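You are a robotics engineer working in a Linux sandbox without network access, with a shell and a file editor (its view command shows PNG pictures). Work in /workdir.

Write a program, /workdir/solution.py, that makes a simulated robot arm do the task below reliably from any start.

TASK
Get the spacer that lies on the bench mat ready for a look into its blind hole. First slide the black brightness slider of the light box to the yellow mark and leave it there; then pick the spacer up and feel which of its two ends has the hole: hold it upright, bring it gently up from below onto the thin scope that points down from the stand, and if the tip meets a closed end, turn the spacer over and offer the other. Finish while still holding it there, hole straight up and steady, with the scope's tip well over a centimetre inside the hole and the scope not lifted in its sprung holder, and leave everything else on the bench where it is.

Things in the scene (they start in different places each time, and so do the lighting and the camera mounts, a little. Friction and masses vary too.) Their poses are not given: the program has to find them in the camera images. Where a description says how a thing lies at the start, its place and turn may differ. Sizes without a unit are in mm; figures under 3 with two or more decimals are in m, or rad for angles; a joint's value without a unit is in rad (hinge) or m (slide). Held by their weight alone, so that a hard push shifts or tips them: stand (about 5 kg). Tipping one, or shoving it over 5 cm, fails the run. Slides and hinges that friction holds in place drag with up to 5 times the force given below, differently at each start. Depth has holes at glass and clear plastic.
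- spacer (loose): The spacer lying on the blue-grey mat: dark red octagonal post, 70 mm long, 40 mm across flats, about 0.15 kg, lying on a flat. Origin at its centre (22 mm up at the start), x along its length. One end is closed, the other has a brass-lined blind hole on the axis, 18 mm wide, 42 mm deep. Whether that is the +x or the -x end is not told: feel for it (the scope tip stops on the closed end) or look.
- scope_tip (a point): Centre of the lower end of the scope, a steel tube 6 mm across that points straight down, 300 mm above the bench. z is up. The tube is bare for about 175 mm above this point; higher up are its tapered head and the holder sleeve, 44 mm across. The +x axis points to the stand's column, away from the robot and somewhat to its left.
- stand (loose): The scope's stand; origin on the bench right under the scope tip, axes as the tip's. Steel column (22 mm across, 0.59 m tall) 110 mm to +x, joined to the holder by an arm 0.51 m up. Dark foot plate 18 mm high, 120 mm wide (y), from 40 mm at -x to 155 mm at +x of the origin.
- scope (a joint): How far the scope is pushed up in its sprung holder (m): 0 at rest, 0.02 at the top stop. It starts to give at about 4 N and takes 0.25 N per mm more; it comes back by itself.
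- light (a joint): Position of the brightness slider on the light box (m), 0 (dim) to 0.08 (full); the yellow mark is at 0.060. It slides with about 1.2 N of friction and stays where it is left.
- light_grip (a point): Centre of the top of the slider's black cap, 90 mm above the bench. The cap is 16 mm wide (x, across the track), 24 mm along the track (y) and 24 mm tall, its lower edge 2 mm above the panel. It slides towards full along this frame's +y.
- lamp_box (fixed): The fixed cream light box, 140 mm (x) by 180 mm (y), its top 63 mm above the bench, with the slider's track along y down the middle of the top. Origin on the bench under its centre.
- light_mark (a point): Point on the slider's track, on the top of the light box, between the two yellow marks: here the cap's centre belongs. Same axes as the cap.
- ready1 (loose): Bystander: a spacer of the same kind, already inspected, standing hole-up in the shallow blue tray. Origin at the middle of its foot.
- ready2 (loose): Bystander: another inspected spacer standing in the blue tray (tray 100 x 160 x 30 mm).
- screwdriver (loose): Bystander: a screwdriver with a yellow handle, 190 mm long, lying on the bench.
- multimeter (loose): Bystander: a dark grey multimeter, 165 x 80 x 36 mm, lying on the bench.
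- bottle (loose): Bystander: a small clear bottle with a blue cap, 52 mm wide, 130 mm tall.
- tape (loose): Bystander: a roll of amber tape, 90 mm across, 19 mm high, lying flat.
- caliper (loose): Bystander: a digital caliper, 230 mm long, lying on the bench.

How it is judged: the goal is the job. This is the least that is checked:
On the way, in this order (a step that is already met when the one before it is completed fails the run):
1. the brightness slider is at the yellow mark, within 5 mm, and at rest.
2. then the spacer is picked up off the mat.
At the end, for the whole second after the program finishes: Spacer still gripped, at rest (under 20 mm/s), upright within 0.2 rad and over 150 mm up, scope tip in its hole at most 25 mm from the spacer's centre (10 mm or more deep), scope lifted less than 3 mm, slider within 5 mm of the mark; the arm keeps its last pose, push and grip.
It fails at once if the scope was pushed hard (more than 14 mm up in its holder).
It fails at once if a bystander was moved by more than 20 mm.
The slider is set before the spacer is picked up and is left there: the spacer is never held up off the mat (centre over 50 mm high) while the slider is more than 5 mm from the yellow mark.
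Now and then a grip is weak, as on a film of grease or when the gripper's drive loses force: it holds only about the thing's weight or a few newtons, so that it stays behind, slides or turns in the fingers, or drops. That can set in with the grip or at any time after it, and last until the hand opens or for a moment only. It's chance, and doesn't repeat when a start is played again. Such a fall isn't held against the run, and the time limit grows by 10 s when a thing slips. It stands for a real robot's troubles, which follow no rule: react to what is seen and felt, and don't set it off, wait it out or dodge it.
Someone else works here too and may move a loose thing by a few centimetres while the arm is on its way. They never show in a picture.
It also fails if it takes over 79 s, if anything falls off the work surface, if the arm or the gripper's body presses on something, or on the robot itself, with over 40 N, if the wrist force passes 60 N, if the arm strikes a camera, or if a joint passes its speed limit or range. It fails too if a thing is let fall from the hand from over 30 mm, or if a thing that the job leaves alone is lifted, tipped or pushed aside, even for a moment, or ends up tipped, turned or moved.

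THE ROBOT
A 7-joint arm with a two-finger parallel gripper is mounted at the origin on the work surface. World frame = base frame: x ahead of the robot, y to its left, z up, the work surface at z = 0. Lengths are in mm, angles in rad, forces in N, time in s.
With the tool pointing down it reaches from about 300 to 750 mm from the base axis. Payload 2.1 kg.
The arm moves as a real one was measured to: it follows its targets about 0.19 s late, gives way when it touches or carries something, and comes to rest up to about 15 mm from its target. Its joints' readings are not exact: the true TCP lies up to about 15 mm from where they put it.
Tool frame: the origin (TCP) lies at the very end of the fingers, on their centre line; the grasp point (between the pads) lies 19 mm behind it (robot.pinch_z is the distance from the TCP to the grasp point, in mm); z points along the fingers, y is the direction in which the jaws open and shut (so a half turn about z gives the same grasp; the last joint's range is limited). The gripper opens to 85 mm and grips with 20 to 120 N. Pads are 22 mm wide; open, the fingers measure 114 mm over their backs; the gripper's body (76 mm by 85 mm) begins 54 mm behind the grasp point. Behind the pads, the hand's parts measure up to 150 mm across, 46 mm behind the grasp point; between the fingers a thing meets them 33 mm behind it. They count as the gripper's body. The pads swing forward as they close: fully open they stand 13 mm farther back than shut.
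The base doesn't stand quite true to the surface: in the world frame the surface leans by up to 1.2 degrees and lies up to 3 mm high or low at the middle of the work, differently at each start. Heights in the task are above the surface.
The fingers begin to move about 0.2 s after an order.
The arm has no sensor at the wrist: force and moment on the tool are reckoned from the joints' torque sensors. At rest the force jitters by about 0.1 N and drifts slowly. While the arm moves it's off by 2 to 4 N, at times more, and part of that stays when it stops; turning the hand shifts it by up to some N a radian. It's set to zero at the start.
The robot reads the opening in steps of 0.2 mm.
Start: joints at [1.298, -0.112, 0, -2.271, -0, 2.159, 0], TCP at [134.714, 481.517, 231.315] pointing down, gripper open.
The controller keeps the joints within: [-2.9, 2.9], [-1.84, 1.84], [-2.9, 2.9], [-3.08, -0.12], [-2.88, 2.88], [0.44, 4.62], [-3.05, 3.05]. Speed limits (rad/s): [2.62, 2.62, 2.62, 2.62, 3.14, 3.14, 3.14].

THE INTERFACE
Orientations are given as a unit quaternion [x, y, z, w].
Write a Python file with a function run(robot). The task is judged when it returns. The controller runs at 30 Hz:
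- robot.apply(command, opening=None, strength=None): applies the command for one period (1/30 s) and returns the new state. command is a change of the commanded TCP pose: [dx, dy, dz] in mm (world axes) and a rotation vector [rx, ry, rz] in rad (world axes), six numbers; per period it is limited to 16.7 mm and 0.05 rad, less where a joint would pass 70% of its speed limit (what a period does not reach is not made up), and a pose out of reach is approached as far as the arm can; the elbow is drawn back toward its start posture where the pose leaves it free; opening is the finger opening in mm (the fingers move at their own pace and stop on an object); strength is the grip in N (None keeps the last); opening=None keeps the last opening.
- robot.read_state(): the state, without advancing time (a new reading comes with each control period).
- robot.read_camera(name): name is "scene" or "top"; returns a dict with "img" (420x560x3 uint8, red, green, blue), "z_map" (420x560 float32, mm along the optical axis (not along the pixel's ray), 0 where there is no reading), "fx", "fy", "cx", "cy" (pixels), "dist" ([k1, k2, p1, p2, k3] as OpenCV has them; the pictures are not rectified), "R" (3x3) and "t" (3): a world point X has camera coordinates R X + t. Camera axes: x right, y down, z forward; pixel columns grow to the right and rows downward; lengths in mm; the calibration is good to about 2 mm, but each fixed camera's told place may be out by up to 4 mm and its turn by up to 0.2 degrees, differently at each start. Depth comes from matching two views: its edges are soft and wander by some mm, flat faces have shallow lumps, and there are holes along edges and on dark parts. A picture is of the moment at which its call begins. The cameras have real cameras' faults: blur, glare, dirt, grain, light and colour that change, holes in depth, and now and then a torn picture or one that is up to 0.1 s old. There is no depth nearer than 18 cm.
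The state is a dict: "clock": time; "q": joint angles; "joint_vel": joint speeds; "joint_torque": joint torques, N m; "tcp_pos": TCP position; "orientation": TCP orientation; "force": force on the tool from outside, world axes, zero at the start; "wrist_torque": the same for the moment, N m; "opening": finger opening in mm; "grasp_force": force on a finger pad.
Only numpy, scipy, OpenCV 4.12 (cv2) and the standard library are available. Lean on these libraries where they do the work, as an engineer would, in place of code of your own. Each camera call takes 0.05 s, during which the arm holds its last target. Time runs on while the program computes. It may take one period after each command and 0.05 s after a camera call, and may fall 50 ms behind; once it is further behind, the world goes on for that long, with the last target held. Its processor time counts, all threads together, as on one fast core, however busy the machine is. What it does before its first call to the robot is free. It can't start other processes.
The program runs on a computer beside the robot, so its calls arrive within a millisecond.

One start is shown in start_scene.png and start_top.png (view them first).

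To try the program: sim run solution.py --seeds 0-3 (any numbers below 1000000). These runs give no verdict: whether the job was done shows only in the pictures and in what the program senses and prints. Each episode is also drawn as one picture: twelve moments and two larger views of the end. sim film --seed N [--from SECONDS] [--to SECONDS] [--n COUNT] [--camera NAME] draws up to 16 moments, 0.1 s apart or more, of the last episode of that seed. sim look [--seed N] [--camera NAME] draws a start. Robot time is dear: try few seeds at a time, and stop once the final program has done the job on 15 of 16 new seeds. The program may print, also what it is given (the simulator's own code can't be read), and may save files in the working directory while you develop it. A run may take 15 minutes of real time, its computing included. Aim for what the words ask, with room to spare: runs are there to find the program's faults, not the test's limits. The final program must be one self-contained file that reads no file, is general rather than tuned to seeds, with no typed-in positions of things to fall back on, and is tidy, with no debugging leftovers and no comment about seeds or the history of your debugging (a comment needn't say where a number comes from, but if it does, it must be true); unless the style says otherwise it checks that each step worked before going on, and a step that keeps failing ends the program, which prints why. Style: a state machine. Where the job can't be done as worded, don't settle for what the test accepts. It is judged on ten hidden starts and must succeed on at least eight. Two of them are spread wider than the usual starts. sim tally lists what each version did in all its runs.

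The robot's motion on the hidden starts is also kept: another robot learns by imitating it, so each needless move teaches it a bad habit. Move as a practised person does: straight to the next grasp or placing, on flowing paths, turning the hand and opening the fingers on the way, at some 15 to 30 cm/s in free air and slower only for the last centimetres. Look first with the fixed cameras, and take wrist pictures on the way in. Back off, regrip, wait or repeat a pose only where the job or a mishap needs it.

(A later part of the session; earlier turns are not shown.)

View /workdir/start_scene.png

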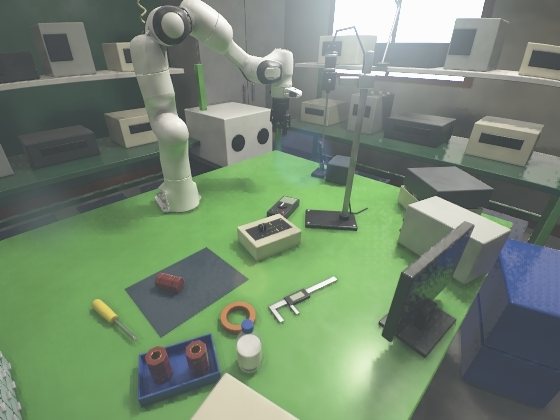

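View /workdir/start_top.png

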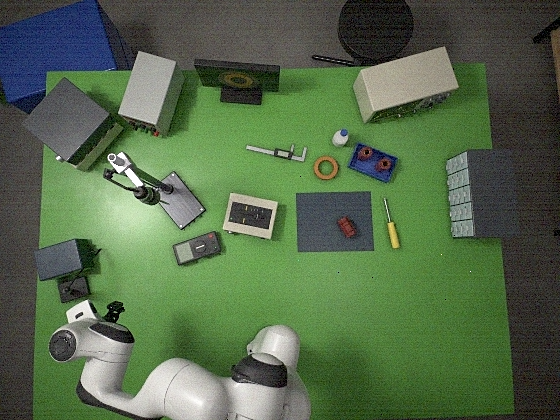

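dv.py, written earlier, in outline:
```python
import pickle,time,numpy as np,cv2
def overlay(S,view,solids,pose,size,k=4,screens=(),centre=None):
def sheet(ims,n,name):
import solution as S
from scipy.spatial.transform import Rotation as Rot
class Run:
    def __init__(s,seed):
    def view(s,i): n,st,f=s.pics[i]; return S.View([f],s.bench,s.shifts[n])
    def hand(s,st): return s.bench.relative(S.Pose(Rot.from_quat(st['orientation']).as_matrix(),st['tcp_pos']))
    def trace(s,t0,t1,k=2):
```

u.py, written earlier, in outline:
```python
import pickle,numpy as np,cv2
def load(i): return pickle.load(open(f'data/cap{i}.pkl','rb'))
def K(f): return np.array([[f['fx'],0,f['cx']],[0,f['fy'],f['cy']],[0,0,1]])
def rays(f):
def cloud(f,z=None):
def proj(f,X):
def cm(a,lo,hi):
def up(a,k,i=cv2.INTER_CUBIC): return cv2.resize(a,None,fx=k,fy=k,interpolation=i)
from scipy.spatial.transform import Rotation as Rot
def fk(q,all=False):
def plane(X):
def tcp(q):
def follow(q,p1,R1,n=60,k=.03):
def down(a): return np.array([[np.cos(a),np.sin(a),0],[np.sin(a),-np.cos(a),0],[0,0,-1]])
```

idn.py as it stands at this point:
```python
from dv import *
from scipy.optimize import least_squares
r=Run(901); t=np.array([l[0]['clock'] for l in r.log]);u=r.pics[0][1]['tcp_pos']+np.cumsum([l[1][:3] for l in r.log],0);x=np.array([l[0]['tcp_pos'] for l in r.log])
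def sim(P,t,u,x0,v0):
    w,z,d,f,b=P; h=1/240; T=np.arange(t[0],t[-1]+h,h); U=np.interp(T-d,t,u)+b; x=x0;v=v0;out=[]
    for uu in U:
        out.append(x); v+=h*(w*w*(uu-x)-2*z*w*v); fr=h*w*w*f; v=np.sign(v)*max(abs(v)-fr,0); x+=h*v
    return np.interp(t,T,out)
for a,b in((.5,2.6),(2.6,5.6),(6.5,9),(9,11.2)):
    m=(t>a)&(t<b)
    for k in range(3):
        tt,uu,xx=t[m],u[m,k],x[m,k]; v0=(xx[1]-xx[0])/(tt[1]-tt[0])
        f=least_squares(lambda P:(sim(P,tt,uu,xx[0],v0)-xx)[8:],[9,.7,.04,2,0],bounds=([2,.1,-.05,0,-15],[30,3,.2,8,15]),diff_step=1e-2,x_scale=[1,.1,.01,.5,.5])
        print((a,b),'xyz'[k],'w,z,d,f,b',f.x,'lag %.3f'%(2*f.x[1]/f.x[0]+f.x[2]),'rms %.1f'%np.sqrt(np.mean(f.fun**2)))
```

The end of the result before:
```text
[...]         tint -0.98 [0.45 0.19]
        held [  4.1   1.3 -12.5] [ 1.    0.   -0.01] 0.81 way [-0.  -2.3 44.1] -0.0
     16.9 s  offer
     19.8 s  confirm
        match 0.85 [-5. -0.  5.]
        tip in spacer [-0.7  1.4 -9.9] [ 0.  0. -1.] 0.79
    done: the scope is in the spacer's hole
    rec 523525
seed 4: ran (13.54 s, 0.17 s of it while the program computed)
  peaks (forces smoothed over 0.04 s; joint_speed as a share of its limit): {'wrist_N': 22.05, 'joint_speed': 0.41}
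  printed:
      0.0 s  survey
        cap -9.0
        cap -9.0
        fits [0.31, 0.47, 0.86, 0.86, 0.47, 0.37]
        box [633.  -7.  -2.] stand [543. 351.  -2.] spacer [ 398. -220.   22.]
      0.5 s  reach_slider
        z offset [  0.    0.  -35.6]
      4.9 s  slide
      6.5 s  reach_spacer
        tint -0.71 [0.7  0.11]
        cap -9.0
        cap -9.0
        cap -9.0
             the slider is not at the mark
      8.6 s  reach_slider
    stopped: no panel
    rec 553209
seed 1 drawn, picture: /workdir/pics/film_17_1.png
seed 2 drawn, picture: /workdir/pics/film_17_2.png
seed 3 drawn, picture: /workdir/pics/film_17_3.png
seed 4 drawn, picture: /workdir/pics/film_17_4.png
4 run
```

```bash
cd /workdir; cat > v.py <<'E'
from dv import *
r=Run(4); print(r.box.outer((0,-9,90))); r.trace(3.8,5.2,2); print(); r.trace(10.3,12,4)
print();r=Run(2); r.trace(4.9,9.4,4);print(); r.trace(18.2,20.6,2)
A=[];B=[]
for seed in(0,2,3):
    r=Run(seed); j=S.Job(None)
    for i,(n,st,f) in enumerate(r.pics):
        if st['clock']>13.5 and n=='top':
            vs=[r.view(i),r.view(i+1)]; h=r.hand(st); scr=[(s,h) for s in S.hand_solids(40)]+[(s,r.stand) for s in S.STAND[1:]]
            stn,_=S.refit_stand(*vs,r.stand,scr[:4])
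            sp,sh=S.find_held_spacer(vs,h.child(-15*S.Z,S.LYING),scr)
            A.append(overlay(S,vs[0],S.SPACER,sp,(260,300),10,scr,sp.p));B.append(overlay(S,vs[1],S.SPACER,sp,(260,400),10,scr,sp.p))
r=Run(1); im=crop(r.view(8),(507,-218,22),(260*7,400),8)
cv2.imwrite('pics/a.png',np.vstack([np.hstack(A),np.hstack(B),im]))
E
python3 v.py
```

View /workdir/pics/a.png

```text
[630.89 -15.5   87.71]
3.84 [597.2   7.1 118.7] e [7.1 4.1 0.4] [ 0.2  0.3 -1.7] tr [2.4 1.1 0.6] F [6.1 6.3 1. ] 56.1 0
3.91 [604.3   0.3 115.4] e [6.1 4.8 1.1] [ 0.3  0.4 -1.6] tr [2.2 1.3 0.8] F [ 7.3  6.5 -1.8] 56.1 0
3.98 [610.5  -5.3 112.5] e [5.1 5.3 1.7] [ 0.5  0.5 -1.5] tr [1.9 1.6 1. ] F [6.7 5.4 0.2] 56.1 0
4.04 [615.6  -9.7 110. ] e [4.2 5.6 2.2] [ 0.6  0.6 -1.4] tr [1.7 1.7 1.2] F [ 7.   5.2 -0.5] 56.1 0
4.11 [619.6 -12.9 108. ] e [3.5 5.5 2.7] [ 0.7  0.7 -1.3] tr [1.5 1.7 1.4] F [6.6 4.4 0.6] 56.1 0
4.17 [622.8 -15.1 106.5] e [3.  5.1 3. ] [ 0.7  0.7 -1.3] tr [1.5 1.8 1.5] F [6.  4.1 0.5] 56.1 0
4.24 [625.3 -16.4 105.5] e [2.6 4.5 3.2] [ 0.7  0.6 -1.2] tr [1.4 1.8 1.7] F [7.7 4.  0.3] 56.1 0
4.31 [627.1 -17.  104.8] e [2.1 3.8 3. ] [ 0.7  0.6 -1. ] tr [1.4 1.8 1.8] F [7.3 3.4 0.6] 56.1 0
4.38 [628.2 -17.1 103.9] e [1.7 3.1 2.3] [ 0.6  0.6 -0.9] tr [1.4 1.8 1.8] F [7.5 3.6 0.5] 56.1 0
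4.44 [628.1 -16.8 102.1] e [1.9 2.2 1.4] [ 0.4  0.6 -0.8] tr [1.5 1.7 1.6] F [7.7 4.3 0.7] 56.1 0
4.51 [627.2 -16.1  99.5] e [2.9 1.3 0.5] [ 0.3  0.4 -0.7] tr [1.9 1.5 1.3] F [7.7 4.2 0.1] 56.1 0
4.58 [626.  -15.4  96.1] e [ 4.1  0.4 -0.3] [ 0.1  0.1 -0.6] tr [2.4 1.2 1.1] F [7.3 5.  0.8] 56.1 0
4.64 [625.8 -14.9  92.8] e [ 5.5 -0.4 -0.8] [-0.  -0.2 -0.5] tr [3.  1.  0.9] F [ 0.2  4.2 20.6] 56.1 11
4.71 [625.6 -15.   93.1] e [ 5.1 -0.6 -4.1] [-0.1 -0.2 -0.4] tr [ 3.1  0.9 -0.1] F [ 1.7  5.6 10.6] 56.1 5
4.78 [625.7 -14.9  92.9] e [ 5.3 -0.6 -8.2] [-0.3 -0.2 -0.3] tr [ 3.3  0.9 -1.6] F [ 0.7  4.9 14.7] 56.1 7
4.84 [625.7 -14.8  92.9] e [  5.2  -0.6 -11.7] [-0.5 -0.2 -0.2] tr [ 3.6  0.9 -3.2] F [-0.   4.5 16.7] 56.1 8
4.91 [625.7 -14.8  92.8] e [  5.2  -0.7 -14.5] [-0.6 -0.2 -0.1] tr [ 3.9  0.8 -5. ] F [ 0.3  4.4 18. ] 56.1 9
4.97 [625.7 -14.8  92.7] e [0. 0. 0.] [-0.8 -0.2 -0. ] tr [ 2.7  1.  -2. ] F [-0.6  4.4 20. ] 56.1 10
5.04 [625.9 -14.8  93. ] e [-0.  -0.   0.1] [-1.  -0.2  0. ] tr [ 2.7  1.  -1.9] F [-0.9  5.  17.2] 56.1 9
5.11 [625.9 -14.8  93.8] e [-0.2  0.1 -0.6] [-1.  -0.2  0.1] tr [ 2.7  1.  -2.1] F [7.4 5.1 0.6] 56.1 0
5.17 [625.9 -14.8  93.7] e [-0.2 -0.   0. ] [-0.8 -0.2  0. ] tr [ 2.7  1.  -2. ] F [8.  4.9 1. ] 56.1 1

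10.31 [609.8 -30.1 148.8] e [ 2.7 -1.6 -1. ] [-0.1  1.8 -2. ] tr [ 5.4 -2.5  3.4] F [6.8 5.  0.7] 56.1 0
10.44 [623.7 -18.8 143.7] e [ 0.4 -3.   0.6] [-0.1  1.7 -1.7] tr [ 4.8 -3.   3.9] F [6.1 4.8 0.8] 56.1 0
10.57 [630.8 -14.8 138.7] e [-1.7 -2.8  0.6] [-0.2  1.5 -1.4] tr [ 4.1 -3.   4. ] F [7.2 6.2 0.8] 56.1 0
10.71 [630.2 -15.5 131.4] e [-0.5 -0.9 -0.1] [-0.2  1.1 -1.1] tr [ 4.4 -2.6  3.7] F [ 6.9  5.6 -0.1] 56.1 0
10.84 [627.9 -16.5 123.6] e [ 2.4  0.7 -0.9] [-0.2  0.4 -0.9] tr [ 5.3 -2.1  3.5] F [6.3 4.7 0.3] 56.1 0
10.97 [627.5 -16.6 116.1] e [ 3.4  1.1 -1.1] [-0.2 -0.  -0.8] tr [ 5.9 -1.9  3.4] F [7.2 6.4 0.1] 56.1 0
11.11 [627.7 -16.5 110.4] e [3.3 1.  0.1] [-0.2 -0.2 -0.7] tr [ 6.3 -1.8  3.7] F [7.  5.5 0.1] 56.1 0
11.24 [628.2 -16.5 106.6] e [ 2.9  1.  -0.1] [-0.2 -0.2 -0.7] tr [ 6.6 -1.7  3.6] F [6.3 5.8 0.8] 56.1 0
11.38 [628.8 -16.5 102.6] e [ 2.2  1.  -1.5] [-0.2 -0.1 -0.6] tr [ 6.7 -1.6  3.1] F [6.1 6.3 1.5] 56.1 0
11.51 [629.5 -16.4  97. ] e [ 1.6  0.9 -2.2] [-0.3 -0.1 -0.5] tr [ 6.7 -1.6  2.7] F [6.7 6.  1. ] 56.1 0
11.64 [630.1 -16.4  90.4] e [ 1.   0.9 -1.7] [-0.3 -0.1 -0.5] tr [ 6.6 -1.5  2.7] F [ 7.7  5.9 -0.5] 56.1 0
11.78 [630.5 -16.3  83.9] e [ 0.5  0.8 -1. ] [-0.3 -0.2 -0.5] tr [ 6.5 -1.5  2.7] F [ 8.2  5.8 -0.2] 56.1 0
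11.91 [630.9 -16.3  77.9] e [ 0.1  0.8 -0.7] [-0.3 -0.2 -0.4] tr [ 6.4 -1.4  2.8] F [8.2 5.1 0.5] 56.1 0

5.01 [433.7  22.6  74.4] e [1.6 1.  1.4] [ 0.6 -0.9 -0.2] tr [3.  1.5 1. ] F [-1.5  1.7 -0.1] 56.1 0
5.14 [434.2  22.7  70.9] e [1.3 0.9 1.1] [ 0.6 -0.8 -0.1] tr [3.  1.6 1.1] F [-1.7  1.1  0.5] 56.1 0
5.28 [435.1  23.   67.4] e [ 0.4  0.6 -0.9] [ 0.5 -0.7  0. ] tr [2.8 1.6 0.5] F [-2.3  1.   0.9] 56.1 0
5.41 [435.3  23.1  66. ] e [ 0.4 -0.2 -0. ] [ 0.5 -0.5  0.2] tr [2.9 1.4 0.6] F [-8.9  2.3 15.5] 56.1 7
5.54 [435.6  23.   66.4] e [ 0.1 -0.1  0.1] [ 0.4 -0.3  0.3] tr [2.7 1.4 0.7] F [-3.2  1.4  0.9] 56.1 0
5.67 [436.5  22.7  67.8] e [-0.5  0.3  2.5] [ 0.4 -0.2  0.4] tr [2.6 1.5 1.6] F [-3.   1.2  0.8] 56.1 0
5.81 [438.3  22.8  71.6] e [-2.4  0.3  3.2] [0.3 0.2 0.4] tr [1.8 1.5 2.4] F [-3.1  1.   1.3] 42.8 0
5.94 [440.4  22.5  74.4] e [-3.6  0.   1.7] [0.3 0.4 0.4] tr [0.9 1.5 2.5] F [  9.8  -7.5 -13.2] 22.9 8
6.08 [443.2  19.9  75.1] e [-7.6  2.9  0.8] [0.3 1.  0.6] tr [0.9 1.5 2.5] F [ 1.1  1.1 -2.8] 15.3 41
6.21 [443.3  19.9  75.1] e [-0.  0. -0.] [0.3 1.  0.5] tr [1.6 1.4 2. ] F [ 0.8  1.  -2.9] 15.3 40
6.34 [443.4  19.9  75.1] e [-0.1  0.3 -0. ] [0.3 1.  0.3] tr [1.6 1.5 1.9] F [-1.4 -0.3 -1.3] 15.3 40
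6.47 [443.5  20.   75.1] e [ 0.6  1.6 -0.1] [0.3 0.8 0.3] tr [1.9 2.1 1.9] F [-3.9 -2.3 -0.5] 15.3 40
6.61 [444.2  21.1  75.1] e [ 2.5  4.9 -0.1] [0.3 0.4 0.3] tr [2.6 3.5 1.9] F [-5.  -2.6 -1.1] 15.3 40
6.74 [447.   26.2  75.2] e [ 3.6  6.9 -0.1] [ 0.3  0.2 -0.2] tr [3.2 4.6 1.9] F [-4.  -2.5 -1.3] 15.3 39
6.88 [451.1  33.3  75.2] e [ 3.8  7.3 -0.1] [ 0.3  0.1 -0.5] tr [3.5 5.2 1.9] F [-4.2 -2.1 -0.3] 15.3 39
7.01 [455.5  41.2  75.3] e [ 3.7  7.  -0.2] [ 0.3  0.1 -0.5] tr [3.7 5.6 1.9] F [-5.1 -2.8  0.2] 15.3 39
7.14 [459.9  49.1  75.3] e [ 3.4  6.3 -0.2] [ 0.2  0.  -0.5] tr [3.9 5.9 1.9] F [-5.2 -1.8 -0.1] 15.3 39
7.28 [463.6  55.6  75.4] e [ 2.7  5.1 -0.3] [ 0.2  0.  -0.5] tr [4.  6.1 1.9] F [-6.9 -2.   0.9] 15.3 39
7.41 [465.5  59.1  75.4] e [ 2.1  3.9 -0.3] [ 0.2  0.  -0.5] tr [4.2 6.6 1.9] F [-6.2 -0.8  0.9] 15.3 39
7.54 [465.7  59.5  75.4] e [ 2.2  4.  -0.3] [ 0.2  0.  -0.4] tr [4.8 7.7 1.9] F [-6.1 -0.9  0.1] 15.3 39
7.67 [465.7  59.6  75.4] e [ 2.4  4.3 -0.3] [ 0.2  0.  -0.4] tr [5.4 9.  1.9] F [-6.1 -1.6  0. ] 15.3 39
7.81 [465.9  59.8  75.4] e [ 2.3  4.2 -0.3] [ 0.2  0.  -0.4] tr [ 6.  10.1  1.8] F [-6.2 -1.5 -0.5] 15.3 39
7.94 [466.3  60.6  75.4] e [ 1.9  3.5 -0.3] [ 0.2  0.1 -0.3] tr [ 6.5 11.   1.8] F [-5.9 -1.9 -0.2] 15.3 39
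8.07 [466.9  61.7  75.4] e [ 1.3  2.4 -0.3] [ 0.2  0.1 -0.3] tr [ 6.7 11.5  1.8] F [-5.7 -1.6  0.5] 15.3 39
8.21 [467.4  62.5  75.4] e [ 0.8  1.6 -0.3] [ 0.2  0.1 -0.3] tr [ 6.7 11.7  1.8] F [-5.7 -1.7  0.2] 15.3 39
8.34 [467.6  62.8  75.4] e [ 0.6  1.1 -0.3] [ 0.2  0.1 -0.3] tr [ 6.8 11.8  1.8] F [-5.8 -1.8  0.2] 15.3 40
8.47 [467.6  63.   75.4] e [ 0.5  0.9 -0.3] [ 0.2  0.1 -0.3] tr [ 6.8 12.   1.8] F [-5.5 -1.9  0.2] 15.3 40
8.61 [467.7  63.1  75.4] e [ 0.4  0.8 -0.3] [ 0.2  0.1 -0.3] tr [ 6.8 12.1  1.8] F [-5.6 -2.1  0.1] 15.3 40
8.74 [467.8  63.2  75.4] e [ 0.4  0.7 -0.3] [ 0.2  0.1 -0.3] tr [ 6.9 12.2  1.7] F [-5.5 -2.1  0. ] 15.3 40
8.88 [467.8  63.1  75.4] e [-0. -0.  0.] [ 0.2  0.1 -0.3] tr [1.6 1.4 2. ] F [-5.1  0.7  0.5] 15.3 40
9.01 [467.7  63.1  75.3] e [0.1 0.1 0.1] [ 0.2  0.1 -0.2] tr [1.7 1.5 2. ] F [-3.5  1.6  0.5] 23.7 0
9.14 [467.7  63.1  75.3] e [0.1 0.1 0.2] [ 0.2  0.1 -0.2] tr [1.7 1.5 2. ] F [-3.5  1.5  0.1] 43.5 0
9.28 [468.1  63.2  76.1] e [-0.1  0.   2. ] [ 0.2  0.1 -0.2] tr [1.6 1.5 2.7] F [-3.   1.3 -0.7] 56.1 0

18.24 [429.6 356.9 223.3] e [0.1 2.  0.9] [ 0.6 -0.3 -0.2] tr [5.  2.8 6. ] F [-2.5  0.2 -1.7] 38.6 73
18.31 [429.5 357.2 223.4] e [0.3 1.7 0.8] [ 0.5 -0.3 -0.2] tr [5.1 2.9 6. ] F [-2.8  0.2 -1.8] 38.6 73
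18.38 [429.4 357.4 223.7] e [0.3 1.4 0.8] [ 0.5 -0.3 -0.2] tr [5.1 3.  6.1] F [-2.8  0.5 -1.8] 38.6 73
18.44 [429.6 357.6 224.2] e [0.3 1.2 1.2] [ 0.4 -0.3 -0.2] tr [5.1 3.1 6.3] F [-3.2  0.2 -1.6] 38.6 73
18.51 [429.8 357.8 225. ] e [-0.   0.9  2.5] [ 0.3 -0.2 -0.2] tr [5.  3.  6.8] F [-3.1  0.4 -2.3] 38.6 73
18.57 [430.2 357.8 226.5] e [-0.5  0.6  4.6] [ 0.2 -0.1 -0.2] tr [4.9 3.  7.6] F [-3.3  0.8 -2.9] 38.6 73
18.64 [431.  357.8 229.3] e [-1.2  0.4  6.7] [ 0.2  0.2 -0.2] tr [4.6 2.9 8.5] F [-3.6  0.2 -3. ] 38.6 73
18.71 [432.  357.9 233.9] e [-2.3  0.2  7.9] [ 0.2  0.5 -0.2] tr [4.2 2.9 9. ] F [-3.3 -0.1 -2.7] 38.6 73
18.77 [433.2 358.1 240. ] e [-3.7 -0.3  7.7] [ 0.   0.8 -0.2] tr [3.7 2.7 9.1] F [-3.7  1.1 -3.6] 38.6 73
18.84 [434.3 358.5 247.2] e [-5.1 -0.9  6.2] [-0.2  1.  -0.3] tr [3.2 2.5 8.9] F [-2.5  0.8 -2.2] 38.6 73
18.91 [434.8 358.8 254.4] e [-6.1 -1.6  3.9] [-0.4  1.1 -0.3] tr [2.7 2.3 8.3] F [-3.   1.3 -2.5] 38.6 73
18.98 [434.5 359.1 260.8] e [-6.4 -2.1  1.2] [-0.6  1.3 -0.4] tr [2.4 2.1 7.5] F [-3.5  1.5 -1.9] 38.6 73
19.04 [433.7 359.1 265.4] e [-6.  -2.4 -1.4] [-0.8  1.4 -0.5] tr [2.1 1.8 6.7] F [-3.6  0.3 -1.9] 38.6 73
19.11 [432.6 359.  267.7] e [-5.1 -2.5 -3.2] [-0.8  1.5 -0.5] tr [1.8 1.6 5.9] F [-4.   0.7 -2.3] 38.6 73
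19.18 [431.4 358.8 267.9] e [-3.9 -2.3 -3.5] [-0.8  1.5 -0.5] tr [1.6 1.3 5.3] F [-4.2  1.3 -2.8] 38.6 73
19.24 [430.2 358.3 266.7] e [-2.7 -2.  -2.4] [-0.8  1.4 -0.5] tr [1.5 1.1 5.3] F [-3.4  1.  -2.5] 38.6 73
19.31 [429.2 357.7 265.2] e [-1.7 -1.5 -0.7] [-0.7  1.3 -0.5] tr [1.6 1.1 5.7] F [-3.3  0.9 -2.2] 38.6 73
19.38 [428.6 357.2 264. ] e [-0.8 -0.9  0.7] [-0.6  1.1 -0.5] tr [1.7 1.2 6.1] F [-3.   0.8 -2.8] 38.6 73
19.44 [428.4 356.8 263.3] e [-0.4 -0.4  1.7] [-0.6  1.  -0.4] tr [1.8 1.3 6.6] F [-2.7  0.4 -2.7] 38.6 73
19.51 [428.5 356.7 262.9] e [-0.4 -0.2  2.3] [-0.5  0.9 -0.4] tr [1.8 1.3 7.1] F [-2.8  0.7 -2.7] 38.6 73
19.57 [428.5 356.7 262.7] e [-0.4 -0.1  2.6] [-0.5  0.7 -0.4] tr [1.8 1.4 7.5] F [-3.3  0.9 -2.8] 38.6 73
19.64 [428.5 356.8 262.9] e [-0.4 -0.2  2.9] [-0.4  0.6 -0.4] tr [1.8 1.3 8. ] F [-3.5  0.8 -2.9] 38.6 73
19.71 [428.6 356.9 263.7] e [-0.5 -0.3  2.8] [-0.4  0.5 -0.4] tr [1.7 1.3 8.3] F [-3.2  0.2 -2.8] 38.6 73
19.77 [428.8 357.1 265.1] e [-0.7 -0.4  2.3] [-0.4  0.4 -0.4] tr [1.6 1.2 8.5] F [-2.7  0.3 -2.9] 38.6 73
19.84 [429.1 357.2 266.9] e [-0.9 -0.6  1.6] [-0.4  0.3 -0.4] tr [1.5 1.2 8.5] F [-3.2  0.2 -2.9] 38.6 73
19.91 [429.4 357.4 269. ] e [-1.2 -0.7  0.9] [-0.3  0.3 -0.4] tr [1.3 1.1 8.3] F [-2.9  0.5 -3.7] 38.6 73
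19.98 [429.7 357.5 271.1] e [-1.5 -0.9  0.2] [-0.3  0.3 -0.3] tr [1.1 1.  8.1] F [-2.6  0.9 -3.8] 38.6 73
20.04 [430.  357.7 273.3] e [-1.8 -1.  -0.3] [-0.3  0.3 -0.3] tr [0.9 0.9 8. ] F [-3.2  0.5 -4.2] 38.6 73
20.11 [430.  357.5 273.7] e [0. 0. 0.] [-0.2  0.3 -0.3] tr [1.2 1.1 8.1] F [-3.3  0.1 -5.9] 38.6 73
20.18 [429.7 357.3 273.6] e [0.2 0.2 0.2] [ 0.1  0.2 -0.2] tr [1.3 1.2 8.1] F [-3.6 -0.1 -5.5] 38.6 73
20.24 [429.5 357.3 273.4] e [0.5 0.3 0.2] [ 0.2  0.1 -0.2] tr [1.4 1.2 8.1] F [-3.6  0.3 -4.2] 38.6 73
20.31 [429.1 357.2 272.7] e [ 0.8  0.3 -0.3] [ 0.2  0.1 -0.2] tr [1.5 1.2 8. ] F [-3.6  0.3 -3.4] 38.6 73
20.38 [428.4 356.8 270.8] e [ 1.2  0.5 -1.7] [ 0.3 -0.1 -0.2] tr [1.7 1.3 7.5] F [-3.2  0.1 -3.5] 38.6 73
20.44 [427.7 356.1 267.1] e [ 1.7  0.9 -3.3] [ 0.3 -0.4 -0.1] tr [1.9 1.4 6.9] F [-3.2 -0.1 -2.2] 38.6 73
20.51 [426.9 355.4 261.3] e [ 2.2  1.5 -4.2] [ 0.5 -0.7 -0.1] tr [2.1 1.6 6.6] F [-3.3 -0.5 -2.5] 38.6 73
20.57 [426.  354.8 254.3] e [ 2.6  2.  -4.2] [ 0.8 -0.9 -0. ] tr [2.2 1.8 6.5] F [-3.2 -0.6 -2.7] 38.6 73
    match 0.95 [  5.  -5. -10.]
    match 1.09 [ 5.  0. -5.]
    match 0.94 [-5.  0.  0.]
    match 1.01 [-5. -0. 15.]
    match 0.92 [0. 0. 0.]
    match 0.81 [-5. -0. -0.]
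    match 0.84 [-5.  0.  0.]
```

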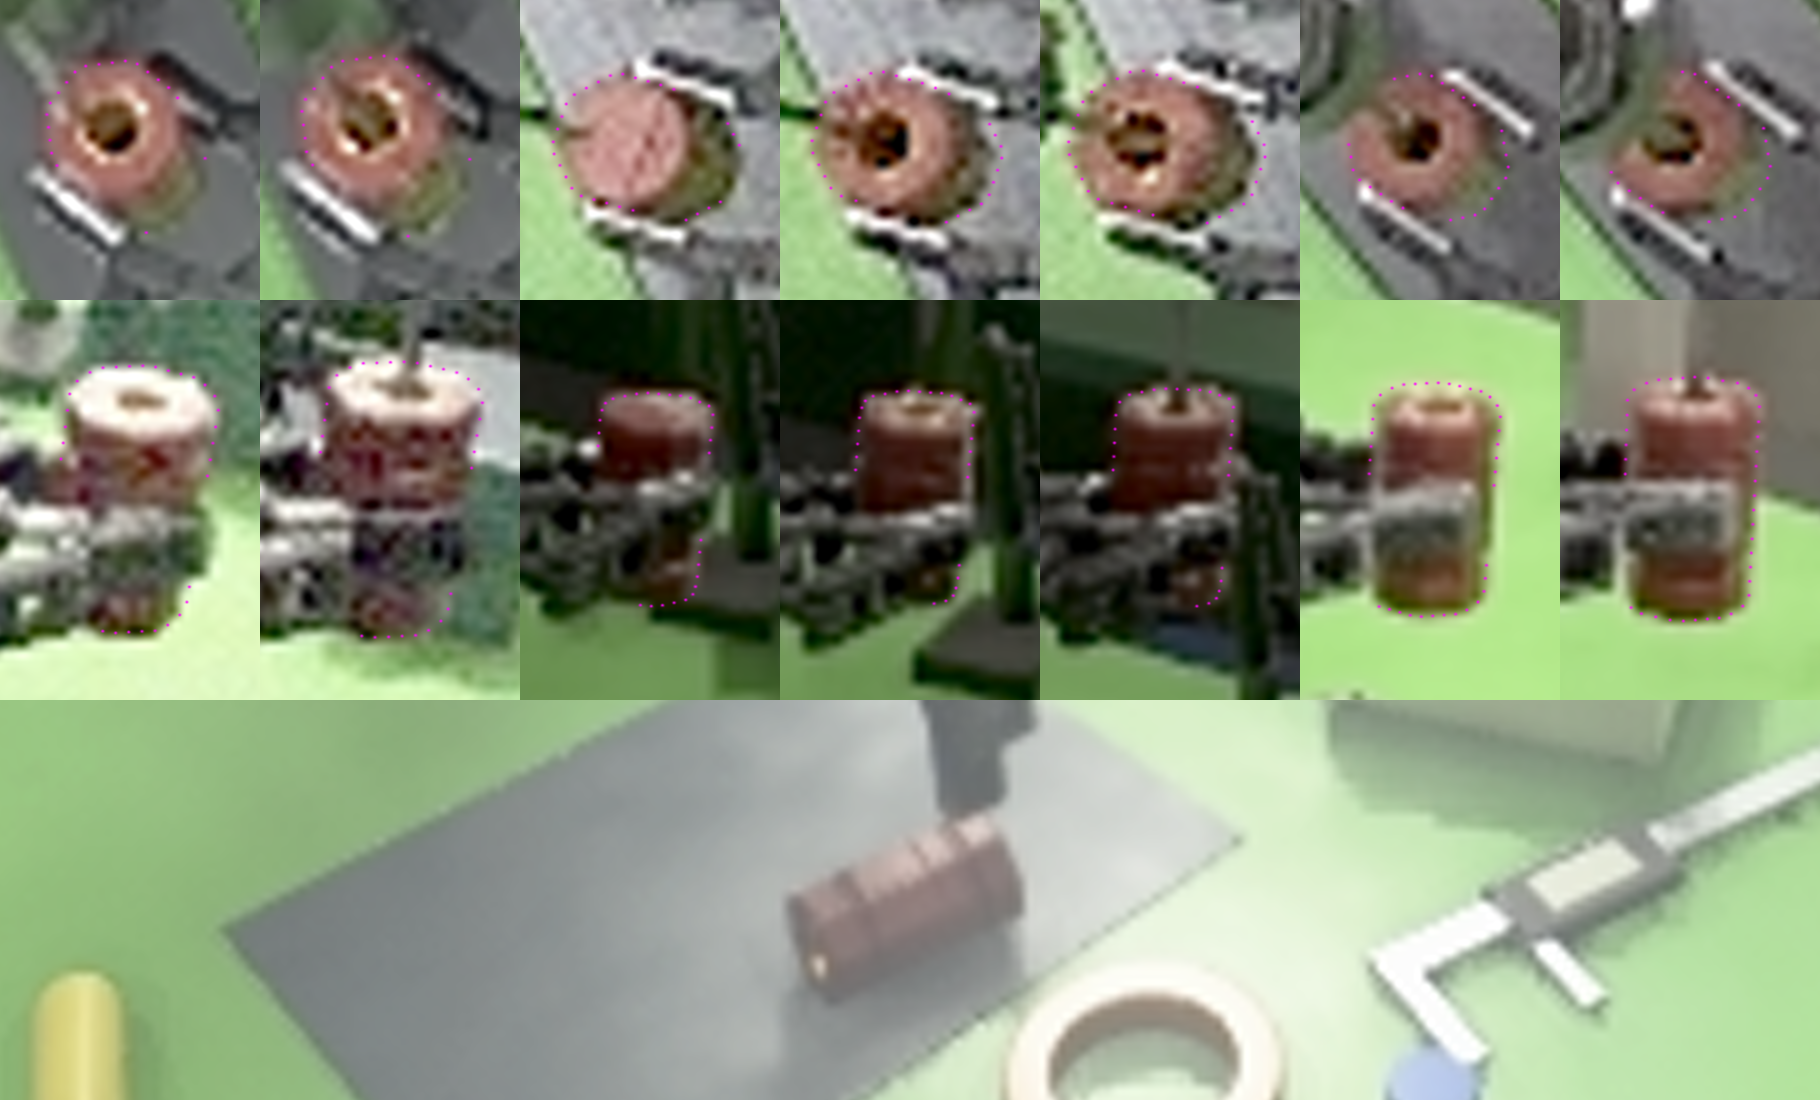

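```bash
cd /workdir; cat > idn.py <<'E'
from dv import *
import u as U
for seed in(2,3,0):
    r=Run(seed); L=r.log; t=np.array([l[0]['clock'] for l in L]); q=np.array([l[0]['q'] for l in L]); s0=r.pics[0][1]
    P=s0['tcp_pos']+np.cumsum([l[1][:3] for l in L],0); R=Rot.from_quat(s0['orientation']); Rs=[]
    for l in L: R=Rot.from_rotvec(l[1][3:])*R; Rs.append(R)
    qd=np.gradient(q,t,axis=0); qdd=np.gradient(qd,t,axis=0)
    sg=np.zeros_like(q); cur=np.zeros(7)
    for i in range(len(t)):
        cur=np.where(abs(qd[i])>.004,np.sign(qd[i]),cur*1); sg[i]=cur
    A=[];y=[];A2=[]
    for i in range(5,len(t)):
        st=L[i][0]
        if st['grasp_force']>0 and st['opening']<30 or 4.5<t[i]<6.5 or t[i]-t[i-4]>.14: continue
        if (abs(qd[i])>.004).sum()<5: continue
        J=U.tcp(q[i])[2]*np.r_[[1000]*3,[200]*3][:,None]
        e=np.r_[P[i-2]-st['tcp_pos'],200*(Rs[i-2]*Rot.from_quat(st['orientation']).inv()).as_rotvec()]
        A.append(np.c_[J*np.tanh(qd[i]/.01),J*qd[i],J*qdd[i],np.eye(6)[:,:3]]); y.append(e)
    A=np.array(A);y=np.array(y)
    c=np.linalg.lstsq(A.reshape(-1,24),y.ravel(),rcond=None)[0]; res=y-A@c
    print(seed,len(y),'fric mrad',c[:7]*1000,'\n lag',c[7:14],'\n in',c[14:21]*1000,c[21:],'rms',res.std(0))
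E
python3 idn.py
```

```text
2 379 fric mrad [ 1.52 11.9  -2.74  5.32 17.14  6.92 18.71] 
 lag [0.1  0.14 0.13 0.15 0.13 0.19 0.14] 
 in [ 2.74 10.15  1.39  7.26 -0.99  7.57  4.77] [ 2.27 -1.06  3.75] rms [3.28 2.4  3.73 2.28 1.63 1.64]
3 314 fric mrad [ 1.43  2.86 -0.68 -0.4   9.2  -0.4  10.52] 
 lag [0.09 0.18 0.13 0.17 0.15 0.18 0.17] 
 in [ 0.64 10.55  5.89  8.64 -5.67  1.03 -4.53] [ 0.74 -1.01  2.31] rms [4.22 2.89 4.28 2.5  1.78 1.97]
0 335 fric mrad [-1.41  7.66  2.85  2.13 14.33  8.69 12.96] 
 lag [0.1  0.16 0.1  0.17 0.14 0.18 0.16] 
 in [10.38  9.71 -0.51  7.65 -3.45  3.66 -0.63] [ 1.36 -2.13  2.68] rms [3.81 1.86 3.17 2.12 1.39 1.83]
```

```bash
cd /workdir; cat > v.py <<'E'
from dv import *
import u as U
def feats(view,spacer):
    eye=S.unit(spacer.local(view.eye)); end=np.sign(eye[2]); ring=np.array([S.towards(a) for a in np.arange(12)*np.pi/6]); Z=S.Z
    mid=np.r_[3*ring,6*ring]+Z*end*35
    body=np.r_[15*ring,17*ring]+Z*end*35 if abs(eye[2])>.85 else np.concatenate([20*ring[ring@S.unit(eye*(1,1,0))>.4]+Z*z for z in range(-28,29,8)])
    a,b=[view.colours(view.project(spacer.outer(p))).mean(0) for p in(mid,body)]
    return round(eye[2],2),a.round(),b.round(),np.round([np.arctan2(c[1]-c[2],c[0]-c[1]) for c in(a,b)],2)
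truth='hole ? hole hole hole closed closed hole'.split()
for i in range(8):
    d=pickle.load(open(f'data/cap{i}.pkl','rb')); be=S.find_bench([S.View(d[c][:1],S.WORLD,(0,0)) for c in('top','scene')]); vs=[S.View(d[c][:3],be,(0,0)) for c in('top','scene')]; S.find_box(*vs)
    sp=S.find_lying_spacer(vs); print(truth[i],*feats(vs[1],sp))
for seed in(0,2,3):
    r=Run(seed)
    for i,(n,st,f) in enumerate(r.pics):
        if st['clock']>13.5 and n=='top':
            vs=[r.view(i),r.view(i+1)]; h=r.hand(st); scr=[(s,h) for s in S.hand_solids(40)]+[(s,r.stand) for s in S.STAND[1:]]
            S.refit_stand(*vs,r.stand,scr[:4]); sp,sh=S.find_held_spacer(vs,h.child(-15*S.Z,S.LYING),scr); print(seed,*feats(vs[0],sp))
            out=[]
            for stg in(S.end_of_red,S.colour_step):
                for th in(-.15,0,.15):
                    p,s=S.fit_outline(vs[1:],S.SPACER,sp.child(R=S.turn(S.Y*th)),(3,3,3,.01,.3,.01),(3,2,1.5),screens=scr,strength=stg,spacing=4); out.append((h.relative(p).R[2,2],s))
            print('    tilt',np.array(out).T[0],np.array(out).T[1])
            ths=np.arange(-6,6)*np.pi/12; steps=np.arange(-30,31,5.); ex=h.child(-15*S.Z,S.LYING); pl=ex.outer(np.stack(np.meshgrid(steps,steps[2:-2],steps),-1).reshape(-1,3))
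            print('    match',np.array([sum(S.red_match(v,ex.child(R=S.turn(S.Y*t)),scr,pl) for v in vs).max() for t in ths]))
    print('q range',np.min([l[0]['q'] for l in r.log],0),np.max([l[0]['q'] for l in r.log],0))
log,pics=pickle.load(open('data/exp1.pkl','rb')); r=Run(0); s,a,b=pics[4]; P=r.hand(s).local(S.View([b],r.bench,r.shifts['top']).layer(150,500)); m=(P[:,2]>-230)&(P[:,2]<-120)&(abs(P[:,1])<130); print('grip handle',np.percentile(P[m],[.5,99.5],axis=0))
def path(q,a,b,n=40):
    qs=[]
    for s in np.linspace(0,1,n)[1:]:
        P=S.pose_of(a+(b-a)*s); q=U.follow(q,P.p,P.R,2,.04)[-1]; qs.append(q)
    return np.array(qs)
a=S.posture([135,481,231],1.298); b=S.posture([450,-250,100],-1.5); q=path(U.Q0,a,b)[-1]
for tip in([390,130],[380,400],[720,130],[660,420],[450,180]):
  for up in(1,-1):
    az=np.arctan2(tip[1],tip[0])+.62; g=S.posture(np.r_[tip,229]+15*S.towards(az),az-np.pi*(up<0),np.pi/2,az); qs=path(q,b,g); print(tip,up,qs[-1],qs[:,3].min().round(2),qs[:,6].min().round(2),U.fk(qs[-1],True)[4][:3,3].round())
E
python3 v.py | grep -v -e 'match [0-9]' -e fits
```

```text
hole 0.16 [134.  94.  82.] [119.  57.  53.] [0.29 0.07]
? -0.0 [41. 26. 25.] [55. 24. 21.] [0.11 0.11]
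hole -0.28 [90. 70. 60.] [110.  82.  77.] [0.47 0.19]
hole 0.18 [119. 101.  89.] [121.  79.  71.] [0.59 0.18]
hole -0.71 [94. 73. 53.] [146. 101.  96.] [0.75 0.11]
closed -0.59 [101.  86.  86.] [148. 110. 106.] [0.02 0.11]
closed -0.39 [63. 29. 27.] [111.  55.  49.] [0.05 0.1 ]
hole -0.37 [58. 46. 29.] [117.  69.  67.] [1.   0.04]
0 -0.97 [63. 36. 16.] [137.  85.  77.] [0.64 0.17]
    tilt [-0.08 -0.08 -0.08 -0.04 -0.05 -0.05] [1.   1.   1.   0.97 0.97 0.97]
    match [0.75 0.75 0.77 0.81 0.95 1.02 0.95 0.85 0.78 0.76 0.76 0.79]
0 -0.96 [72. 48. 25.] [131.  80.  71.] [0.73 0.19]
    tilt [-0.01 -0.02 -0.02  0.02  0.02 -0.06] [0.83 0.78 0.86 0.97 0.89 0.89]
    match [0.85 0.83 0.85 0.94 1.12 1.2  1.09 0.97 0.9  0.86 0.84 0.86]
q range [-0.41 -0.43 -0.29 -2.71 -0.05  1.87 -0.  ] [ 1.3   0.28  0.13 -2.27  2.15  2.8   1.68]
2 -0.97 [185. 125. 119.] [161. 117. 106.] [0.12 0.25]
    tilt [ 0.01 -0.01 -0.02 -0.08 -0.09 -0.09] [0.71 0.68 0.68 0.91 0.94 0.94]
    match [0.76 0.76 0.8  0.82 0.94 1.11 0.94 0.82 0.79 0.75 0.75 0.77]
2 0.97 [41. 15.  4.] [140.  95.  81.] [0.41 0.3 ]
    tilt [0.04 0.03 0.02 0.02 0.02 0.01] [0.94 0.94 0.94 1.   1.   1.  ]
    match [0.81 0.82 0.79 0.8  0.86 0.9  1.01 1.17 1.01 0.88 0.84 0.81]
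2 0.97 [62. 37. 20.] [134.  91.  74.] [0.58 0.37]
    tilt [-0.01 -0.02 -0.03 -0.04 -0.04 -0.05] [0.83 0.8  0.8  0.86 0.89 0.89]
    match [0.76 0.77 0.74 0.75 0.78 0.84 0.92 1.09 0.9  0.79 0.76 0.77]
q range [-0.54 -0.52 -0.25 -2.76 -0.04  1.77 -2.79] [ 1.3   0.47  0.23 -2.13  2.09  2.65  2.19]
3 -0.98 [41. 24. 13.] [114.  74.  66.] [0.55 0.2 ]
    tilt [-0.02 -0.02 -0.03 -0.02 -0.02 -0.03] [0.98 0.98 0.98 0.88 0.88 0.88]
    match [0.6  0.58 0.6  0.64 0.73 0.84 0.81 0.68 0.64 0.59 0.6  0.61]
3 -0.99 [51. 39. 23.] [99. 70. 59.] [0.92 0.38]
    tilt [-0.01 -0.02 -0.02 -0.04 -0.03 -0.04] [0.94 0.93 0.93 0.86 0.91 0.91]
    match [0.62 0.62 0.61 0.62 0.73 0.86 0.84 0.75 0.64 0.61 0.62 0.62]
q range [-0.49 -0.86 -0.46 -2.97 -0.02  1.7  -0.  ] [ 1.3   0.43  0.08 -1.99  2.01  2.71  1.59]
grip handle [[ -35.45  -41.47 -229.01]
 [  68.35   75.34 -121.16]]
[390, 130] 1 [ 0.96 -1.58 -1.98 -3.12  0.02  3.14 -1.99] -3.12 -1.99 [169. -37. 265.]
[390, 130] -1 [ 0.82 -0.35 -1.19 -2.98  1.76  1.95  0.21] -2.98 0.21 [219. -74. 315.]
[380, 400] 1 [ 1.01  0.15 -0.58 -2.63  2.13  1.71 -2.77] -2.7 -2.77 [312. 142. 311.]
[380, 400] -1 [ 0.9   0.14 -0.48 -2.63  2.13  1.72  0.36] -2.7 0.36 [312. 142. 311.]
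[720, 130] 1 [ 0.38  0.53 -0.47 -2.07  2.3   1.8  -2.55] -2.34 -2.55 [500. -26. 302.]
[720, 130] -1 [ 0.25  0.5  -0.33 -2.07  2.27  1.85  0.55] -2.34 0.53 [502. -28. 304.]
[660, 420] 1 [ 0.61  0.61 -0.29 -1.88  2.27  1.91 -2.53] -2.36 -2.53 [514. 193. 301.]
[660, 420] -1 [ 0.49  0.6  -0.15 -1.87  2.23  1.96  0.58] -2.36 0.58 [516. 192. 303.]
[450, 180] 1 [ 1.46 -0.08 -1.57 -2.8   1.99  1.79 -2.87] -2.8 -2.87 [286. -31. 314.]
[450, 180] -1 [ 0.77  0.   -0.87 -2.81  2.02  1.72  0.3 ] -2.81 0.3 [285. -29. 313.]
```

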